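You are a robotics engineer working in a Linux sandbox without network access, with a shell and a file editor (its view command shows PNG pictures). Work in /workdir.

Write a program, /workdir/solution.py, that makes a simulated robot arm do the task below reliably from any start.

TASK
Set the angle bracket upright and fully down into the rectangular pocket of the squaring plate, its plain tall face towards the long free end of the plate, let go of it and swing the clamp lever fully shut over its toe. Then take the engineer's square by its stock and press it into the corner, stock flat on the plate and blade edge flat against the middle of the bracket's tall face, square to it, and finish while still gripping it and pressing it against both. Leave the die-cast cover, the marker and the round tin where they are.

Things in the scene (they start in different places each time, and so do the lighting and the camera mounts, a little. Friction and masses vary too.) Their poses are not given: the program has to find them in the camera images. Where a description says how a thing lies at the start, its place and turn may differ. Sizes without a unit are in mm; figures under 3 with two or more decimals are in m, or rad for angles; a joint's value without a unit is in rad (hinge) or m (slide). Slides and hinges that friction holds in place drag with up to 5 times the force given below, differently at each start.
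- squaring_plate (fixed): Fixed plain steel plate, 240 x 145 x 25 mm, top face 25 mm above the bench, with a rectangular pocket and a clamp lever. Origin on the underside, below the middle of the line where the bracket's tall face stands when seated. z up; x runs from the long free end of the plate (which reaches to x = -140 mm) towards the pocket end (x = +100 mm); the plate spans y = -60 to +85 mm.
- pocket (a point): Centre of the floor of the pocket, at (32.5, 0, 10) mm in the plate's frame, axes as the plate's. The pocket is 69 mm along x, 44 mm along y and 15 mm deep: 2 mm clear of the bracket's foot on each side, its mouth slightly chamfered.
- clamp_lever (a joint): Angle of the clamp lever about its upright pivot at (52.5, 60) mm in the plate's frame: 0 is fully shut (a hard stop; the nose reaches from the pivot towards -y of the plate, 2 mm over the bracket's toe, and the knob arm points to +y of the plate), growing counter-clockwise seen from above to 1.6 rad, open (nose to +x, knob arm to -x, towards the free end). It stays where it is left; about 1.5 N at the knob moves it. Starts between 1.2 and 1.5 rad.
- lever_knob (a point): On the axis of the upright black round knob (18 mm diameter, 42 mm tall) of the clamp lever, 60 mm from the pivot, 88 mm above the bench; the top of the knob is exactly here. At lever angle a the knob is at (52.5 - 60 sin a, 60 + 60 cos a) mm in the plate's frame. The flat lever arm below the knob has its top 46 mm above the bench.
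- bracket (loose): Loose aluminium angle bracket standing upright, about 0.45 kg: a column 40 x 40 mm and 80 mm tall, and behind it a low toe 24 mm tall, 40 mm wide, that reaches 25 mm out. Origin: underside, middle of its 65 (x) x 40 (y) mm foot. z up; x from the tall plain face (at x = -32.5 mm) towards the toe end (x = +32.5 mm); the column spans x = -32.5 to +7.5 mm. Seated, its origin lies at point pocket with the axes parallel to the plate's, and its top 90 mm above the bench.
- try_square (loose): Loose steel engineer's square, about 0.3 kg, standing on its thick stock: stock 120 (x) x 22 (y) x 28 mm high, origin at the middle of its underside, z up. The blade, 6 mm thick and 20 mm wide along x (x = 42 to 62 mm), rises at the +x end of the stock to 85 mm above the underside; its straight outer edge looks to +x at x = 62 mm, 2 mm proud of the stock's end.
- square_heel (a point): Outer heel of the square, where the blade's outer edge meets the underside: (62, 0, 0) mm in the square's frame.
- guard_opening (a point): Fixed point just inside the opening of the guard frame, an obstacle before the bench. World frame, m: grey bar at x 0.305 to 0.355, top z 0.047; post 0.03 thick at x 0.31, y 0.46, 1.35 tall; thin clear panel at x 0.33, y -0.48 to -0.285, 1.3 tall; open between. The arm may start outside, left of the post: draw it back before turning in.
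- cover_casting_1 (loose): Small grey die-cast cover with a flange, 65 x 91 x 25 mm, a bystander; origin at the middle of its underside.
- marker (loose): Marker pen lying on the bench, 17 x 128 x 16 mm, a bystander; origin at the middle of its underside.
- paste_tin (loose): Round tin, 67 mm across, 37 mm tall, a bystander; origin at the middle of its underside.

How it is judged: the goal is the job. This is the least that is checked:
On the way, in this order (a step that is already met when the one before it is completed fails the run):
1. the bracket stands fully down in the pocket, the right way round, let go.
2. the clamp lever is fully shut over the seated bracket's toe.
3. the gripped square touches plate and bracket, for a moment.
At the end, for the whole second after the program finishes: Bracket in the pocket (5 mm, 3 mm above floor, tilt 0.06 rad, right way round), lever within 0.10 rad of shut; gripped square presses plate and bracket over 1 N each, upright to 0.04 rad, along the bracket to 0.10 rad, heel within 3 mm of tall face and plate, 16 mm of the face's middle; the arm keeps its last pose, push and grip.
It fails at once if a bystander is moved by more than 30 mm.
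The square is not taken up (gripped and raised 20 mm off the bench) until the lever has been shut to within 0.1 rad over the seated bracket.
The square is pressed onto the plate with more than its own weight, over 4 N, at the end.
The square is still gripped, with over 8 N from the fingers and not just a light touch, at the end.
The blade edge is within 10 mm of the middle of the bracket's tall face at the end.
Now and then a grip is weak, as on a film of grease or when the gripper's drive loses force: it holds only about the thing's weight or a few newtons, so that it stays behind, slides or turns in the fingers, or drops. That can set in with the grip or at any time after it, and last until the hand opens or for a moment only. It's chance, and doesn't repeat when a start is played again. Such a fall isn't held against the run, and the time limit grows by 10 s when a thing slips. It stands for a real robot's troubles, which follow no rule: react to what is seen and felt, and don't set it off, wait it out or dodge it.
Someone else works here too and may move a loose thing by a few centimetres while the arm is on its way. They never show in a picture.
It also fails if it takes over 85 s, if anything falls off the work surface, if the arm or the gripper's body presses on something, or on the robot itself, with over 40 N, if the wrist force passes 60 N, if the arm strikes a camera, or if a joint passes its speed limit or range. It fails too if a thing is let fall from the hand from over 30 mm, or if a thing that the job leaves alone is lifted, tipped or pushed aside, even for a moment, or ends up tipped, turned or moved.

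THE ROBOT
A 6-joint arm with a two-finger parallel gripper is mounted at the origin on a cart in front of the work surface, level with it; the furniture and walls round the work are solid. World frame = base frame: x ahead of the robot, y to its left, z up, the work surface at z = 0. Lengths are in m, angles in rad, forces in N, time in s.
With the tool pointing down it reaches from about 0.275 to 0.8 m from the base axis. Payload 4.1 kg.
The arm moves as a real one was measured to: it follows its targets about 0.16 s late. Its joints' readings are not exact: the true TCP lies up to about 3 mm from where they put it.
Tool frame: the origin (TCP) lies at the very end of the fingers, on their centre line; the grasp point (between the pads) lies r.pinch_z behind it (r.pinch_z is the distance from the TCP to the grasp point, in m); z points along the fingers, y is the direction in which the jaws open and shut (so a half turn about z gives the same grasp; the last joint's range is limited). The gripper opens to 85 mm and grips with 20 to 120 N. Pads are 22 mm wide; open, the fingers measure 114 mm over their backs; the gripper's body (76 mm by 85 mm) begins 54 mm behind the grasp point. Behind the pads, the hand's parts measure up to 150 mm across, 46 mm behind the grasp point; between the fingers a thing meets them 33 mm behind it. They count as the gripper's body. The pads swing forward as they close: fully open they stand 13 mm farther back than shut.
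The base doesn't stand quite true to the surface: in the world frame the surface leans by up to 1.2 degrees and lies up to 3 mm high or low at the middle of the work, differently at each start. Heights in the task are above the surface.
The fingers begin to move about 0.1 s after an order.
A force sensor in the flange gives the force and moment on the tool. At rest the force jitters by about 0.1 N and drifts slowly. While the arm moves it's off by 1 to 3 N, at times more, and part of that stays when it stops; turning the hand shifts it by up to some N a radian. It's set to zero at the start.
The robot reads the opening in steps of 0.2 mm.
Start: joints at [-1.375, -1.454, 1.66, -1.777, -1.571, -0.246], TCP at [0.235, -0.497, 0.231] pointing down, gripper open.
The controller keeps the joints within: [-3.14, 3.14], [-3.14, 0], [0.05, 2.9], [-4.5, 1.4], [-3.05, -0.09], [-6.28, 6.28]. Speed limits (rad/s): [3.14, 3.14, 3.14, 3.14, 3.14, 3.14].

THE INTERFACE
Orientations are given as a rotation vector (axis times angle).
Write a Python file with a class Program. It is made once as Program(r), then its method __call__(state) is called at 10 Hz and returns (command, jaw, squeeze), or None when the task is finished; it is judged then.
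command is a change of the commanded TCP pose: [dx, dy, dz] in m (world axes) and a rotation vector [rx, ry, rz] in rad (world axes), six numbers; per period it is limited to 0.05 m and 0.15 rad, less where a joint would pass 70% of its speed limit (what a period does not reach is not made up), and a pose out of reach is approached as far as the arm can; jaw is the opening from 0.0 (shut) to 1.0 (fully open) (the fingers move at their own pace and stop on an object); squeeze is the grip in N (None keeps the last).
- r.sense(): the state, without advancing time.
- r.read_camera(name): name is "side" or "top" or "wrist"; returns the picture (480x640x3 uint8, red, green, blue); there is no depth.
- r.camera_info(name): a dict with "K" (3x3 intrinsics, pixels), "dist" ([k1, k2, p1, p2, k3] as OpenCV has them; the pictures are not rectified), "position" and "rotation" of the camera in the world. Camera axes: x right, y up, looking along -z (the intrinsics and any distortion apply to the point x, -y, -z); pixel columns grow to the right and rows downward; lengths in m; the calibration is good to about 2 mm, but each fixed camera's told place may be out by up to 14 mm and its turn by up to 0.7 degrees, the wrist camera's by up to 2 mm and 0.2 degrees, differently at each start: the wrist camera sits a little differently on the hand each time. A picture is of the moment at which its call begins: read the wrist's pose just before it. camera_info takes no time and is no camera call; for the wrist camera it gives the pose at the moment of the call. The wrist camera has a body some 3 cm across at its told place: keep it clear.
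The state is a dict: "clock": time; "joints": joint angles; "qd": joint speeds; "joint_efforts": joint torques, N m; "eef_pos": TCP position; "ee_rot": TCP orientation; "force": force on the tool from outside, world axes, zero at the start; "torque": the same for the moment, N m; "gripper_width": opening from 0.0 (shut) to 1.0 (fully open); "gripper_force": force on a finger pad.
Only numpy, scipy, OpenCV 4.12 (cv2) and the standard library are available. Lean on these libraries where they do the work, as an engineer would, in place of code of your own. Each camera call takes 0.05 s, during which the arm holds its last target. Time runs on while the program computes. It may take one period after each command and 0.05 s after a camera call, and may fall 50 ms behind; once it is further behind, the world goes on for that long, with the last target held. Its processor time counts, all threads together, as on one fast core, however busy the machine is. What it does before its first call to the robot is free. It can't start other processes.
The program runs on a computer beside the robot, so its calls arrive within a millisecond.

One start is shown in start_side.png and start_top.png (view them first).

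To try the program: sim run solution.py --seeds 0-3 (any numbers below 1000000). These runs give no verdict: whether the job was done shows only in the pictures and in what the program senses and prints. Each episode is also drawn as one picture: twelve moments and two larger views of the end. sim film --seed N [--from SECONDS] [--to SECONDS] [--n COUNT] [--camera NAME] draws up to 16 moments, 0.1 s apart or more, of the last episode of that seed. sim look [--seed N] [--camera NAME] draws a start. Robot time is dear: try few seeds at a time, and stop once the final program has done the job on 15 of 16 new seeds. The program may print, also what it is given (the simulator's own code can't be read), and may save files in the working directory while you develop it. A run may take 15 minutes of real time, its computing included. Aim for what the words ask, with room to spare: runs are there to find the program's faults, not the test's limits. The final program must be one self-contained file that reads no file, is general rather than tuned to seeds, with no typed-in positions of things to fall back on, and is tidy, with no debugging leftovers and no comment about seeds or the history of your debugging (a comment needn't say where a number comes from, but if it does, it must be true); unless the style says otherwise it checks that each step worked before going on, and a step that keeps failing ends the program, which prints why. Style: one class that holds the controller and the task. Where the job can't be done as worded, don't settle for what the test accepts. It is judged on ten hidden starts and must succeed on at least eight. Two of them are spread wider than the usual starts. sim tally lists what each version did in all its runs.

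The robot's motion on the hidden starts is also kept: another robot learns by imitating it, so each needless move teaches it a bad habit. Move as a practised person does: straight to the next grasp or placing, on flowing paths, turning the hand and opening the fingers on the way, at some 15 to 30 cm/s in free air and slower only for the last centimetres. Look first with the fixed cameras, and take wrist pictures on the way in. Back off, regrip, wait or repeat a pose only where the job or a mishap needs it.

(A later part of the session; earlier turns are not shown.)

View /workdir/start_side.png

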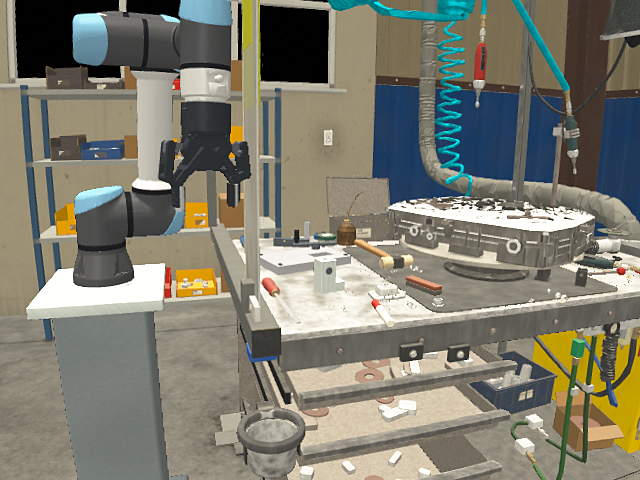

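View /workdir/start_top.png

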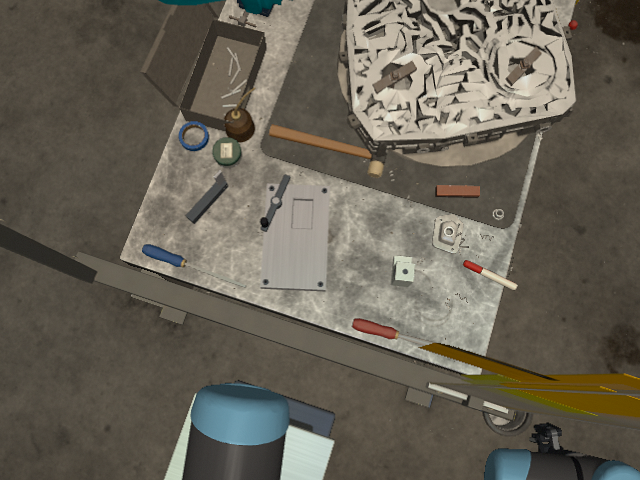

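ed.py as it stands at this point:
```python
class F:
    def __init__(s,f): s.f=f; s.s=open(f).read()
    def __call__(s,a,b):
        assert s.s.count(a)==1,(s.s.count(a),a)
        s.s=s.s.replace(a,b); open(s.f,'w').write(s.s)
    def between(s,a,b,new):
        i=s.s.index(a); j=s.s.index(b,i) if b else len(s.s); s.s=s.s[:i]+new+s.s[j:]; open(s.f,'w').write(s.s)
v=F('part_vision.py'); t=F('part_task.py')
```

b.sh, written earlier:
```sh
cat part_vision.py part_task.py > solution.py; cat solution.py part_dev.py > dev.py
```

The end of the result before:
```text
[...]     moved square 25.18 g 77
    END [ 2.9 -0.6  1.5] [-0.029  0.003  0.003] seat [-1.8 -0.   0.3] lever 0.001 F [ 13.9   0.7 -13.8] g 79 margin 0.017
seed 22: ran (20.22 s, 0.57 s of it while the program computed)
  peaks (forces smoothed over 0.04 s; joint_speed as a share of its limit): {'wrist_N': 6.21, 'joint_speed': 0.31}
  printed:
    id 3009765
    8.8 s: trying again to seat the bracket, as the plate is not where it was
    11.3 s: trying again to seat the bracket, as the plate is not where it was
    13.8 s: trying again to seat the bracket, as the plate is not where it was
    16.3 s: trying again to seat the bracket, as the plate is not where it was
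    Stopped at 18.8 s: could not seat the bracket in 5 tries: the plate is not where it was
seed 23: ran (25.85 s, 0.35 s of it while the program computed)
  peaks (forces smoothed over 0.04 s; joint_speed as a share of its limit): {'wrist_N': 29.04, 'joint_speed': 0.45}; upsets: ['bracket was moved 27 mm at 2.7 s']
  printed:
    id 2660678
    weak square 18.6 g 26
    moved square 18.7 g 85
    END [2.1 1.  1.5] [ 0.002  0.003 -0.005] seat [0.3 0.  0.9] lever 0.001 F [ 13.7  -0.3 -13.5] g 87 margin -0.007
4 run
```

```bash
cd /workdir; python3 an.py pics 3009765 2.5 10 9; cp m.png m1.png; python3 an.py pics 3171297 19 29 9;  python3 an.py fits 3171297 19 30 | grep held; python3 an.py log 3171297 24 30; python3 an.py log 2660678 18 20; python3 an.py fits 2660678 18 20;
```

View /workdir/m1.png

View /workdir/m.png

```text
21.18 held square   q0.73 n73 [  6.9   2.0 -10.0   7.3  -3.7   0.0]
21.43 held square   q0.73 n73 [ 6.9  2.0 -9.7  7.2 -3.7  0.0]
21.68 held square   q0.73 n73 [ 6.9  2.0 -9.7  7.2 -3.6 -0.0]
21.93 held square   q0.72 n73 [ 7.0  1.9 -9.4  7.2 -3.7  0.0]
22.18 held square   q0.72 n73 [ 6.9  2.0 -9.9  7.2 -3.7 -0.0]
22.43 held square   q0.72 n73 [ 6.9  2.0 -9.9  7.2 -3.7 -0.0]
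22.68 held square   q0.72 n73 [  7.0   2.0 -10.0   7.2  -3.6  -0.1]
22.93 held square   q0.73 n73 [  7.0   2.0 -10.0   7.2  -3.7  -0.1]
23.18 held square   q0.74 n73 [ 7.0  1.9 -9.4  7.2 -3.6 -0.1]
23.43 held square   q0.72 n73 [ 6.9  1.9 -9.4  7.1 -3.6 -0.1]
23.68 held square   q0.71 n73 [ 6.9  1.9 -9.4  7.1 -3.6 -0.1]
23.93 held square   q0.72 n73 [ 6.9  1.9 -9.4  7.2 -3.6 -0.1]
24.18 held square   q0.72 n73 [ 6.9  1.9 -9.4  7.1 -3.6 -0.1]
24.43 held square   q0.71 n73 [ 7.0  1.9 -9.3  7.1 -3.6 -0.0]
24.68 held square   q0.72 n73 [ 6.9  1.9 -9.2  7.2 -3.8 -0.0]
24.93 held square   q0.72 n69 [ 6.9  2.0 -9.2  7.2 -3.7 -0.0]
25.18 held square   q0.70 n54 [ 8.5  1.9 -9.6  7.1 -4.8 -0.0]
25.43 held square   q0.76 n49 [ 7.2  2.0 -9.4  7.2 -4.0 -0.0]
25.68 held square   q0.77 n42 [ 6.8  1.9 -9.3  7.2 -3.7 -0.0]
25.93 held square   q0.77 n40 [ 6.8  1.9 -9.3  7.2 -3.7 -0.0]
26.18 held square   q0.77 n39 [ 6.8  2.0 -9.3  7.2 -3.7 -0.0]
26.43 held square   q0.77 n38 [ 6.8  2.0 -9.3  7.2 -3.9 -0.0]
26.68 held square   q0.77 n37 [ 6.8  2.0 -9.2  7.3 -4.0  0.0]
26.93 held square   q0.77 n37 [ 6.8  2.0 -9.2  7.3 -4.0  0.0]
27.18 held square   q0.77 n37 [ 6.8  2.0 -9.2  7.3 -4.0  0.0]
27.43 held square   q0.76 n37 [ 6.8  2.0 -9.3  7.3 -3.9  0.0]
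27.68 held square   q0.77 n38 [ 6.8  2.0 -9.1  7.3 -3.9  0.1]
27.93 held square   q0.77 n38 [ 6.8  2.0 -9.2  7.3 -3.9  0.1]
28.18 held square   q0.77 n38 [ 6.8  2.0 -9.2  7.3 -3.9  0.1]
28.43 held square   q0.76 n39 [ 6.8  2.0 -9.2  7.3 -3.9  0.1]
28.68 held square   q0.78 n38 [ 6.8  2.0 -9.2  7.3 -3.9  0.1]
24.07 press_square/press_into_corner/feel    [491.0 -20.8  43.2] [ 2.2 -0.3 -2.6] F [-1.2  0.1 -3.3] w20.8 g76 cpu0
24.18 press_square/press_into_corner/feel    [492.1 -20.9  42.0] [ 1.1 -0.2 -2.0] F [-0.8  1.0 -2.9] w20.8 g76 cpu18
24.32 press_square/press_into_corner/feel    [492.8 -21.0  40.6] [ 0.4 -0.1 -1.4] F [-0.9  1.0 -3.7] w20.8 g76 cpu0
24.43 press_square/press_into_corner/feel    [492.9 -21.0  40.0] [ 0.2 -0.1 -1.5] F [-1.1  0.7 -3.7] w20.8 g76 cpu18
24.57 press_square/press_into_corner/feel    [492.9 -21.0  39.1] [ 0.2 -0.1 -1.3] F [-1.2  0.9 -3.6] w20.8 g76 cpu0
24.68 press_square/press_into_corner/hold    [493.0 -21.0  38.6] [ 0.6 -0.1  0.0] F [-1.8  0.7  1.9] w20.8 g77 cpu27
24.82 press_square/press_into_corner/hold    [493.4 -21.2  38.5] [0.8 0.0 0.2] F [-3.0  1.1  7.5] w20.8 g79 cpu0
24.93 press_square/press_into_corner/hold    [493.5 -21.1  38.6] [ 1.3 -0.1  0.1] F [-2.2  0.7  2.0] w20.8 g77 cpu17
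25.07 press_square/press_into_corner/hold    [494.0 -21.1  38.6] [ 1.4 -0.1  0.1] F [-1.3  0.4  0.1] w20.8 g77 cpu0
25.18 press_square/press_into_corner/hold    [494.5 -21.2  38.6] [ 1.5 -0.2  0.0] F [-1.4  0.4 -0.1] w20.8 g77 cpu15
25.32 press_square/press_into_corner/hold    [495.2 -21.2  38.6] [ 1.4 -0.2  0.0] F [-1.9  0.6 -0.3] w20.8 g77 cpu0
25.43 press_square/press_into_corner/hold    [495.7 -21.3  38.6] [ 1.5 -0.2  0.0] F [-1.8  0.4 -0.5] w20.8 g77 cpu18
25.57 press_square/press_into_corner/hold    [496.4 -21.4  38.6] [ 1.4 -0.2  0.0] F [-1.6  0.4 -0.4] w20.8 g77 cpu0
25.68 press_square/press_into_corner/hold    [496.8 -21.4  38.6] [ 1.5 -0.2  0.0] F [-1.5  0.3 -0.7] w20.8 g77 cpu18
25.82 press_square/press_into_corner/hold    [497.5 -21.5  38.6] [ 1.5 -0.2  0.1] F [-3.2  0.5  0.5] w20.8 g77 cpu0
25.93 press_square/press_into_corner/hold    [498.0 -21.5  38.6] [ 1.6 -0.2  0.1] F [-3.1  0.5  0.3] w20.8 g77 cpu12
26.07 press_square/press_into_corner/hold    [498.7 -21.6  38.6] [ 1.5 -0.2  0.1] F [-3.0  0.7  0.6] w20.8 g77 cpu1
26.18 press_square/press_into_corner/hold    [499.1 -21.7  38.6] [ 1.6 -0.2  0.1] F [-3.0  0.5  0.3] w20.8 g77 cpu13
26.32 press_square/press_into_corner/hold    [499.7 -21.7  38.5] [ 1.7 -0.2  0.1] F [-6.8  1.3  3.5] w20.8 g77 cpu0
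26.43 press_square/press_into_corner/hold    [499.9 -21.7  38.5] [ 1.4 -0.2  0.1] F [-11.6   2.1   7.9] w20.8 g78 cpu17
26.57 press_square/press_into_corner/hold    [500.1 -21.7  38.5] [ 1.2 -0.2  0.1] F [-19.1   2.9  13.0] w20.8 g79 cpu0
26.68 press_square/press_into_corner/hold    [500.1 -21.7  38.5] [ 1.2 -0.2  0.1] F [-20.1   3.3  14.0] w20.8 g79 cpu17
26.82 press_square/press_into_corner/hold    [500.1 -21.7  38.5] [ 1.1 -0.2  0.1] F [-19.9   2.9  13.7] w20.8 g79 cpu0
26.93 press_square/press_into_corner/hold    [500.1 -21.7  38.5] [ 1.1 -0.2  0.1] F [-19.3   2.8  13.1] w20.8 g79 cpu20
27.07 press_square/press_into_corner/hold    [500.0 -21.7  38.5] [ 1.0 -0.2  0.1] F [-18.4   2.8  12.4] w20.8 g79 cpu1
27.18 press_square/press_into_corner/hold    [500.0 -21.7  38.5] [ 1.0 -0.1  0.1] F [-17.9   2.3  12.0] w20.8 g79 cpu13
27.32 press_square/press_into_corner/hold    [500.0 -21.7  38.5] [ 1.0 -0.1  0.1] F [-17.0   2.6  11.5] w20.8 g79 cpu1
27.43 press_square/press_into_corner/hold    [500.0 -21.7  38.5] [ 0.9 -0.1  0.1] F [-16.7   2.1  11.3] w20.8 g79 cpu15
27.57 press_square/press_into_corner/hold    [500.0 -21.7  38.5] [ 0.9 -0.1  0.1] F [-16.3   2.1  11.1] w20.8 g79 cpu1
27.68 press_square/press_into_corner/hold    [500.0 -21.7  38.5] [ 0.9 -0.1  0.1] F [-16.1   2.1  10.8] w20.8 g79 cpu14
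27.82 press_square/press_into_corner/hold    [500.0 -21.7  38.5] [ 0.9 -0.1  0.1] F [-15.6   2.1  10.8] w20.8 g79 cpu0
27.93 press_square/press_into_corner/hold    [500.0 -21.7  38.5] [ 0.8 -0.1  0.0] F [-15.6   2.1  10.6] w20.8 g79 cpu26
28.07 press_square/press_into_corner/hold    [500.0 -21.7  38.5] [ 0.8 -0.1  0.0] F [-15.2   2.0  10.7] w20.8 g79 cpu0
28.18 press_square/press_into_corner/hold    [500.0 -21.8  38.5] [ 0.8 -0.1  0.0] F [-14.8   1.8  10.8] w20.8 g79 cpu18
28.32 press_square/press_into_corner/hold    [500.0 -21.7  38.5] [ 0.8 -0.1 -0.0] F [-14.6   2.0  10.8] w20.8 g79 cpu0
28.43 press_square/press_into_corner/hold    [500.0 -21.7  38.5] [ 0.8 -0.1 -0.0] F [-14.6   1.9  10.9] w20.8 g79 cpu19
28.57 press_square/press_into_corner/hold    [500.0 -21.8  38.5] [ 0.7 -0.1 -0.0] F [-14.4   1.8  11.0] w20.8 g79 cpu1
28.68                                        [500.0 -21.8  38.5] [ 0.7 -0.1 -0.0] F [-14.3   1.6  11.0] w20.8 g79 cpu12
18.10 press_square/carry/follow              [564.7 318.8  25.1] [ -2.9 -12.1  30.6] F [-4.9  4.0 -4.8] w20.1 g81 cpu0
18.20 press_square/carry/follow              [564.1 316.6  36.6] [ -6.9 -27.7  24.5] F [-3.0  4.3 -4.7] w20.1 g81 cpu17
18.35 press_square/carry/follow              [562.0 307.6  51.9] [-10.7 -41.6  10.1] F [-5.1  4.0 -3.2] w20.1 g81 cpu0
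18.45 press_square/carry/follow              [558.8 294.9  57.6] [-13.7 -53.2   4.5] F [-5.6  5.2 -3.6] w20.1 g81 cpu23
18.60 press_square/carry/follow              [552.6 270.3  61.1] [-13.8 -52.8   0.9] F [-2.5  3.8 -2.2] w21.2 g26 cpu0
18.70 press_square/carry/follow              [547.7 251.3  61.6] [-15.1 -58.0   0.5] F [-5.0  5.3 -2.2] w19.8 g85 cpu16
18.85 press_square/carry/follow              [540.3 222.7  61.8] [-13.9 -53.6   0.3] F [-3.8  3.9 -3.0] w19.8 g85 cpu0
18.95 press_square/carry/follow              [535.4 203.1  61.8] [-14.8 -58.2   0.2] F [-4.0  3.6 -2.3] w19.8 g85 cpu17
19.10 press_square/carry/follow              [528.0 174.3  61.8] [-13.0 -53.7   0.2] F [-2.7  3.1 -4.3] w19.8 g85 cpu0
19.20 press_square/carry/follow              [523.3 154.7  61.8] [-13.8 -58.3   0.2] F [-3.6  4.0 -2.9] w19.8 g85 cpu13
19.35 press_square/carry/follow              [516.4 125.9  61.8] [-12.6 -53.8   0.2] F [-3.5  3.8 -4.1] w19.8 g85 cpu0
19.45 press_square/carry/follow              [512.0 106.3  61.8] [-13.9 -57.9  -0.2] F [-3.3  4.0 -3.5] w19.8 g85 cpu21
19.60 press_square/carry/follow              [505.2  77.5  61.8] [-11.8 -48.2  -1.6] F [-2.8  3.3 -2.1] w19.8 g85 cpu0
19.70 press_square/follow                    [500.7  58.6  61.5] [-10.6 -40.3  -3.4] F [-3.9  3.1 -3.8] w19.8 g85 cpu38
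19.85 press_square/follow                    [494.6  34.6  60.1] [ -5.8 -20.1  -4.3] F [-4.9  2.2 -3.3] w19.8 g85 cpu1
19.95 press_square/follow                    [491.6  24.3  58.6] [-1.7 -9.8 -5.2] F [-2.3  2.6 -3.3] w19.8 g85 cpu25
18.20 held square   q0.81 n64 [-4.2 -0.8 -6.0 -0.1  4.5 -0.0]
18.45 held square   q0.85 n64 [-4.2 -0.7 -6.0 -0.1  4.5 -0.1]
18.70 held square   q0.85 n48 [ -4.7  -0.7 -10.1  -0.1   6.1  -0.1]
18.95 held square   q0.78 n45 [-7.5 -0.7 -8.9 -0.1  8.0 -0.1]
19.20 held square   q0.78 n45 [-7.7 -0.7 -8.9 -0.1  8.1 -0.2]
19.45 held square   q0.77 n45 [-7.7 -0.6 -8.8 -0.0  8.1 -0.2]
19.70 held square   q0.91 n48 [-4.7 -0.6 -9.8 -0.1  6.1 -0.1]
19.70 plate         q0.45 n37 [565.6  13.7   3.3  -0.7   0.0  -0.8]
19.70 bracket       q0.82 n57 [598.0  12.4  13.9  -0.6   0.5  -0.5]
19.95 held square   q0.90 n48 [-4.6 -0.7 -9.9 -0.1  6.0 -0.1]
19.95 plate         q0.35 n38 [566.1  13.7   3.6  -0.7   0.0  -0.5]
19.95 bracket       q0.68 n43 [598.3  12.6  13.7  -0.6   0.4  -0.7]
```

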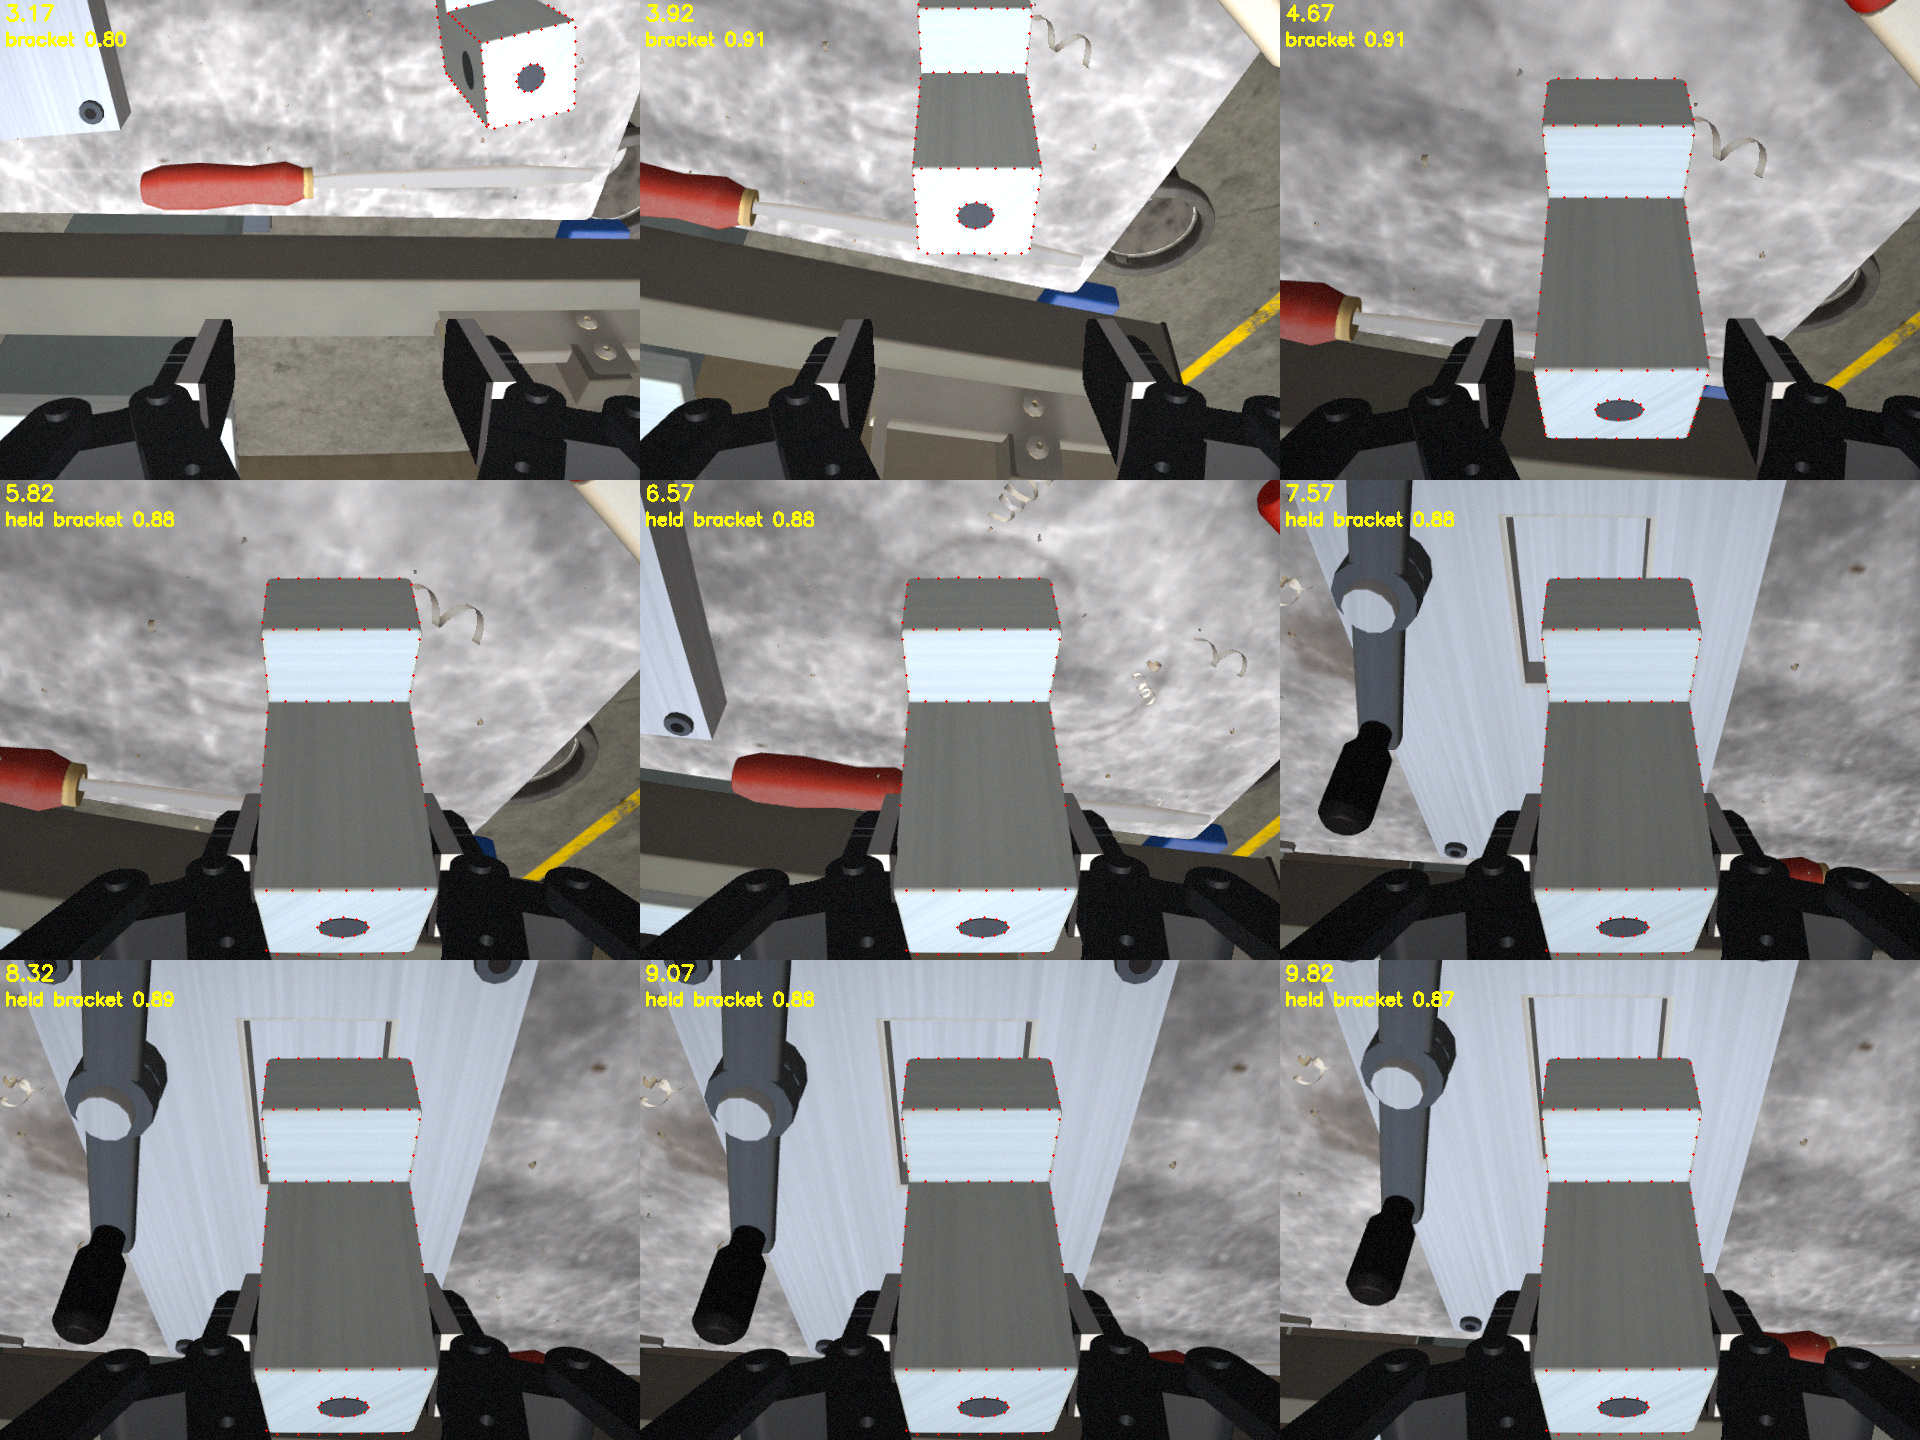

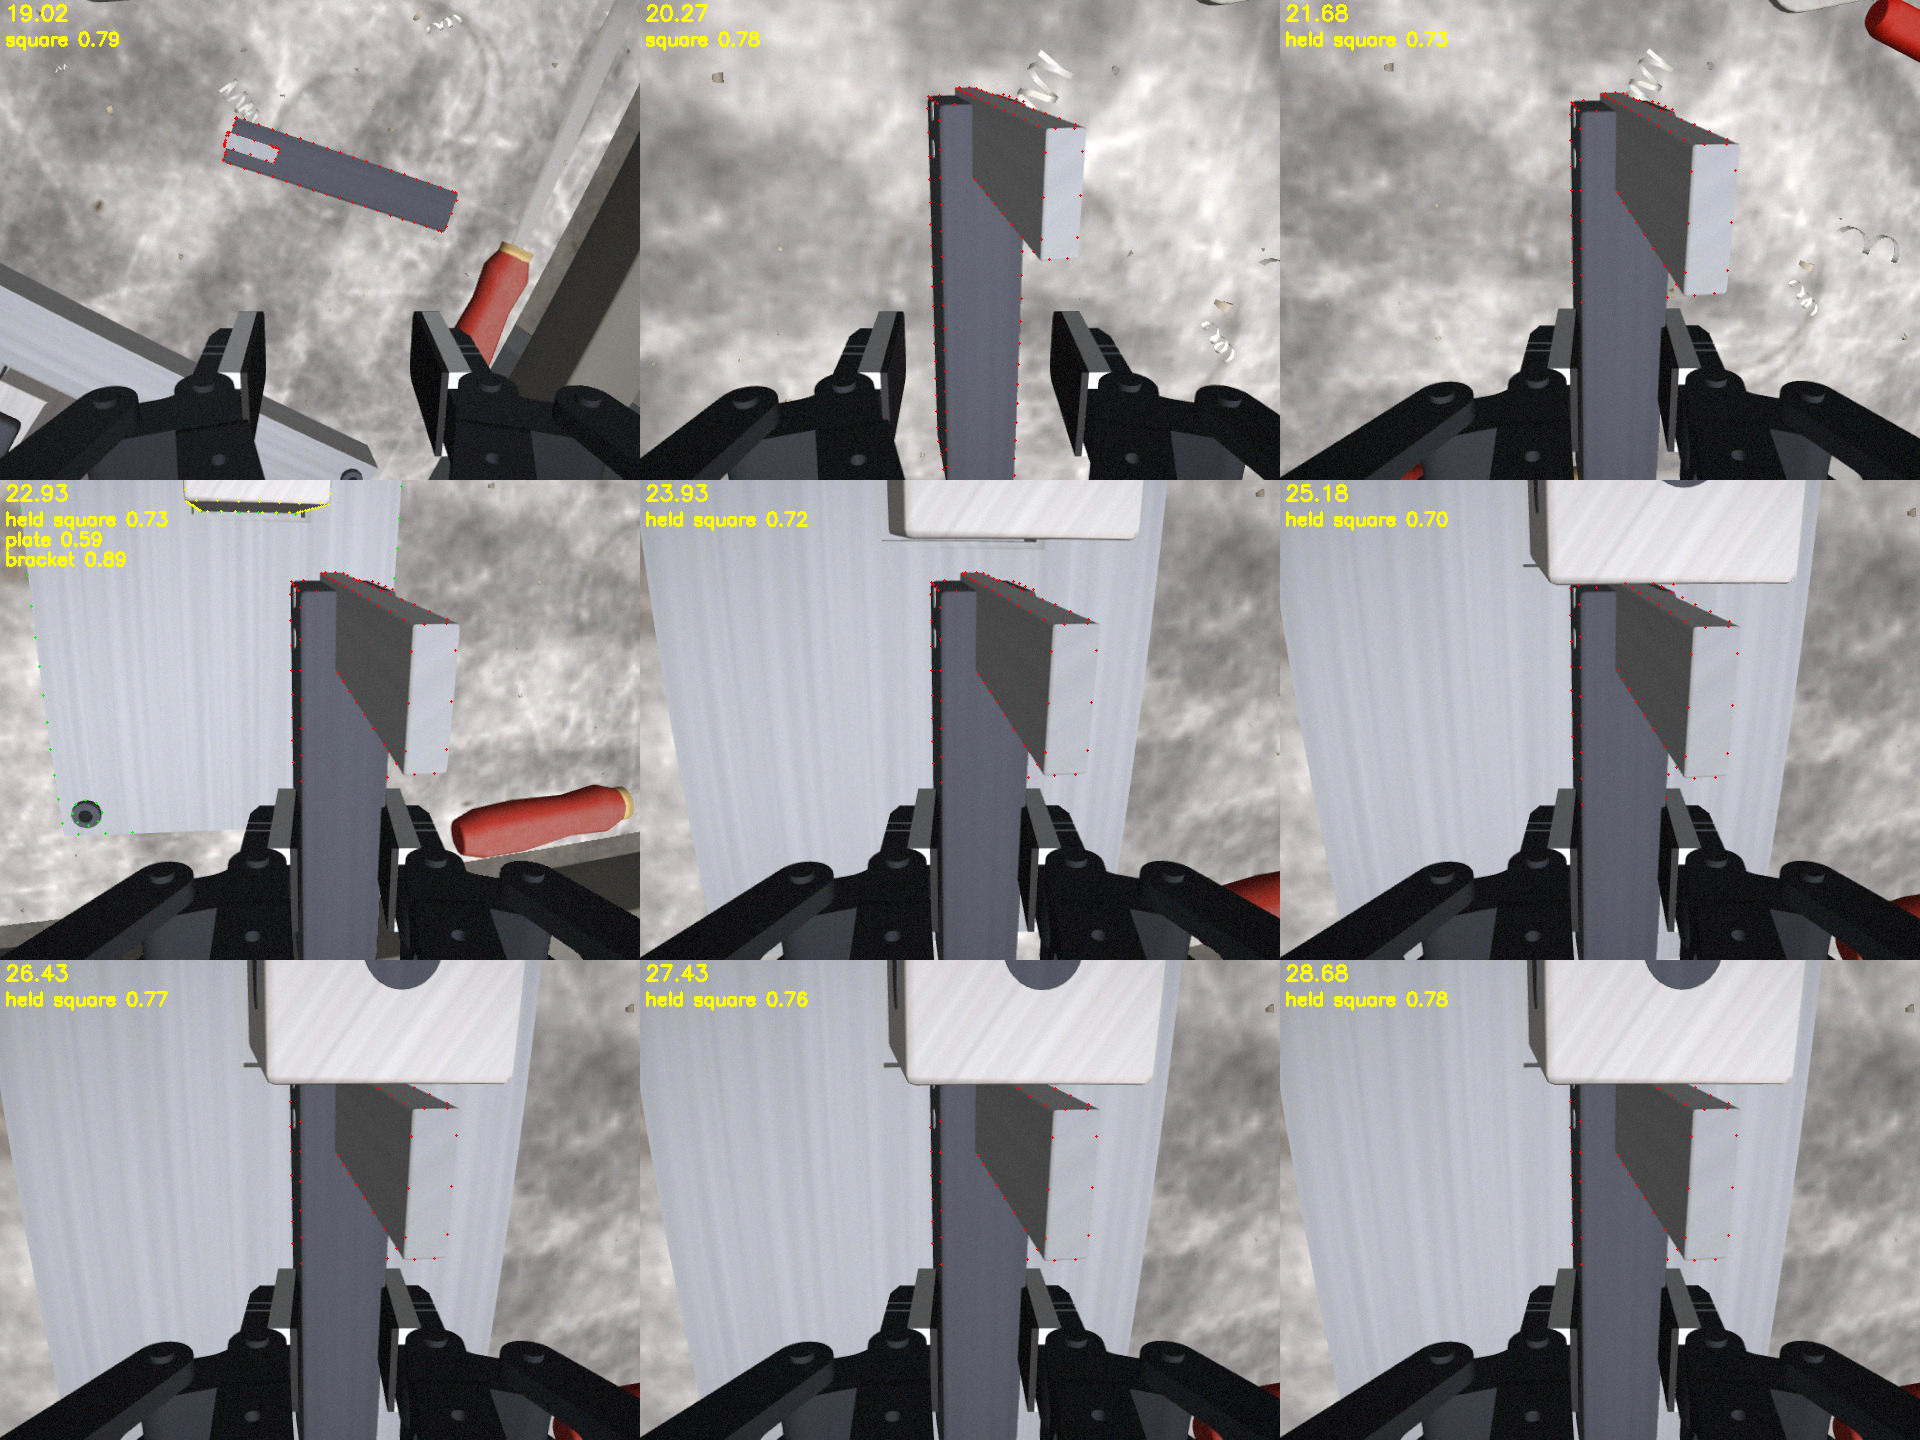

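```bash
cd /workdir; python3 - <<'E'
from ed import *
t("[0.063, 0.041]","[0.07, 0.048]")
t("(0.37, -0.07, 0.23)","(0.37, -0.06, 0.23)")
t("np.arange(0, 31, 3)","np.arange(0, 37, 3)")
t("                        tip = pose((along * MM, 0, 7 * MM + 22 * MM * np.sin(roll)), -roll * X)\n",
"                        height = max(7, 4.5 + 23 * np.sin(roll) + 11 * abs(np.sin(lean)))\n                        tip = pose((along * MM, 0, height * MM), -roll * X)\n")
t('''            if share > (0.3 if part.seen else 0.7):
                shown.append((part, share))
''','''            searchable = share > (0.45 if part is self.plate else 0.7)
            if searchable or (part.seen and share > 0.3):
                shown.append((part, searchable))
''')
t('''        for part, share in shown:
            far_enough = view.frame[2, 3] - part.pose[2, 3] > 0.2
            self.track(self.screened(view, part), part, may_search=share > 0.7 and far_enough)
''','''        for part, searchable in shown:
            # The plate never moves; from close by, too little of a loose part shows for a safe search.
            searchable &= not part.seen if part is self.plate else view.frame[2, 3] - part.pose[2, 3] > 0.17
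            self.track(self.screened(view, part), part, searchable)
''')
t('''        if fit and fit.quality > good and fit.count >= 25:''','''        if fit and fit.quality > (good if part.seen else 0.55) and fit.count >= 25:''')
t('''            held.moved |= np.linalg.norm(change[[0, 2]]) > 3.5 * MM or np.linalg.norm(change[3:]) > 0.035
            firm = spread(1, 2, 0.5, 0.003, 0.001, 0.003)
            held.grip = held.seen if held.moved else fitted(held.taken, firm, (8, 4, 2)).grip
''','''            held.moved = np.linalg.norm(change[[0, 2]]) > 3.5 * MM or abs(change[4]) > 0.025
            # Slide and pitch are better known from the many pictures before the grip, unless they have changed.
            held.grip = held.seen if held.moved else nudged(held.taken, change * [0.5, 1, 0.3, 1, 0, 1])
''')
t('''        self.watched = []
        yield from self.press_into_corner()
''','''        self.watched = []
        if self.held.moved or self.held.weak:
            self.held.regrip = True
            self.fail("it has slipped in the fingers")
        yield from self.press_into_corner()
''')
t('''            at_face = at_face or push > 7
            steady = steady + 1 if abs(push - PUSH) < 3.5 and abs(press - PRESS) < 3.5 else 0
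            if steady == 5:
                return
            forward = np.clip((PUSH - push) * GIVE, -0.2 * MM, 0.2 * MM) if at_face else 0.6 * MM
''','''            steady = steady + 1 if abs(push - PUSH) < 4 and abs(press - PRESS) < 4 else 0
            if steady == 4:
                return
            forward = np.clip((PUSH - push) * GIVE, -0.2 * MM, 0.2 * MM) if at_face else 0.6 * MM
            if not at_face and push > 7:        # take back most of what the arm still lags behind
                at_face, forward = True, 0.8 * MM - difference(self.tool(), self.target)[:3] @ ahead
''')
t("PUSH, PRESS = 11.0, 16.0","PUSH, PRESS = 12.0, 17.0")
t("GIVE = 0.007","GIVE = 0.009")
t('''        held.part.pose, held.part.covariance = self.tool() @ held.grip, spread(3, 3, 3, 0.03, 0.03, 0.03)
        held.part.misses = 1
''','''        standing = self.tool() @ held.grip
        standing = nudged(standing, np.r_[0, 0, 0, np.cross(standing[:3, 2], self.plate.pose[:3, 2])])
        held.part.pose, held.part.covariance, held.part.misses = standing, spread(3, 3, 2, 0.004, 0.004, 0.03), 1
''')
E
sh b.sh; sim run dev.py --seeds 22,100-106 | grep -v drawn
```

```text
seed 22: ran (29.01 s, 0.51 s of it while the program computed)
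  peaks (forces smoothed over 0.04 s; joint_speed as a share of its limit): {'wrist_N': 29.94, 'joint_speed': 0.36}
  printed:
    id 3009765
    moved square 19.71 g 85
    20.5 s: trying again to press the square into the corner, as it has slipped in the fingers
    END [ 1.8 -0.5  3.2] [-0.001  0.01   0.008] seat [-2.  -0.  -0.4] lever 0.0 F [ 14.   -1.7 -15.4] g 82 margin -0.01
seed 100: ran (40.35 s, 1.1 s of it while the program computed)
  peaks (forces smoothed over 0.04 s; joint_speed as a share of its limit): {'wrist_N': 19.27, 'joint_speed': 0.37}
  printed:
    id 2774747
    9.1 s: trying again to seat the bracket, as the plate is not where it was
    13.3 s: trying again to seat the bracket, as it is not seen standing in the pocket
    again 0.83 [ 0.607 -0.049  0.006] tilt 0.02
    28.0 s: trying again to press the square into the corner, as the square is not where it was
    again 0.72 [ 0.575  0.213 -0.002] tilt 0.02
    END [2.1 0.  3.1] [0.001 0.006 0.001] seat [-1.1  0.1 -0.7] lever 0.0 F [ 13.9  -2.3 -15.2] g 84 margin 0.005
seed 101: ran (25.45 s, 0.25 s of it while the program computed)
  peaks (forces smoothed over 0.04 s; joint_speed as a share of its limit): {'wrist_N': 28.66, 'joint_speed': 0.43}
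  printed:
    id 2407000
    END [2.3 0.  3.4] [-0.     0.011  0.002] seat [-0.9 -0.1 -0.9] lever 0.001 F [ 13.5  -0.3 -14.5] g 83 margin 0.038
seed 102: ran (23.5 s, 0.55 s of it while the program computed)
  peaks (forces smoothed over 0.04 s; joint_speed as a share of its limit): {'wrist_N': 27.96, 'joint_speed': 0.36}; upsets: ['bracket was moved 26 mm at 2.9 s']
  printed:
    id 3004849
    END [ 2.5 -0.1  2.9] [-0.001  0.006  0.001] seat [-1.1 -0.2 -0.7] lever 0.001 F [ 13.8  -1.5 -14.3] g 84 margin 0.008
seed 103: ran (47.92 s, 0.72 s of it while the program computed)
  peaks (forces smoothed over 0.04 s; joint_speed as a share of its limit): {'wrist_N': 37.92, 'joint_speed': 0.45}; upsets: ['bracket was moved 18 mm at 3.3 s']
  printed:
    id 2630510
    moved square 22.07 g 76
    24.8 s: trying again to press the square into the corner, as it is not seen standing square in the corner
    again 0.81 [0.491 0.007 0.025] tilt 0.02
    35.0 s: trying again to press the square into the corner, as it is not seen standing square in the corner
    41.1 s: trying again to press the square into the corner, as it is not seen standing square in the corner
    END [ 0.1 -1.4  3.4] [-0.003  0.013 -0.001] seat [ 2.  -0.4 -0.1] lever 0.001 F [ 12.9  -0.  -14.4] g 80 margin 0.006
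seed 104: ran (29.93 s, 0.78 s of it while the program computed)
  peaks (forces smoothed over 0.04 s; joint_speed as a share of its limit): {'wrist_N': 40.41, 'joint_speed': 0.45}
  printed:
    id 2780625
    17.3 s: trying again to press the square into the corner, as the fingers closed to 0 mm
    again 0.63 [0.532 0.36  0.014] tilt 0.02
    END [2.6 0.  2.9] [ 0.001  0.008 -0.   ] seat [-1.  -0.1 -1. ] lever 0.001 F [ 13.3  -0.3 -14.1] g 83 margin 0.037
seed 105: ran (26.88 s, 0.53 s of it while the program computed)
  peaks (forces smoothed over 0.04 s; joint_speed as a share of its limit): {'wrist_N': 24.46, 'joint_speed': 0.33}; upsets: ['bracket was moved 29 mm at 3.5 s']
  printed:
    id 2970599
    END [ 2.2 -0.1  3.2] [-0.     0.008  0.004] seat [-1.1  0.  -0.2] lever 0.001 F [ 14.6  -2.5 -14.9] g 83 margin 0.007
seed 106: ran (25.57 s, 0.47 s of it while the program computed)
  peaks (forces smoothed over 0.04 s; joint_speed as a share of its limit): {'wrist_N': 23.09, 'joint_speed': 0.44}
  printed:
    id 2402265
    END [2.2 0.  2.9] [-0.     0.013 -0.   ] seat [-1.3 -0.  -0.9] lever 0.0 F [ 13.8   2.  -15.4] g 82 margin 0.062
8 run
```

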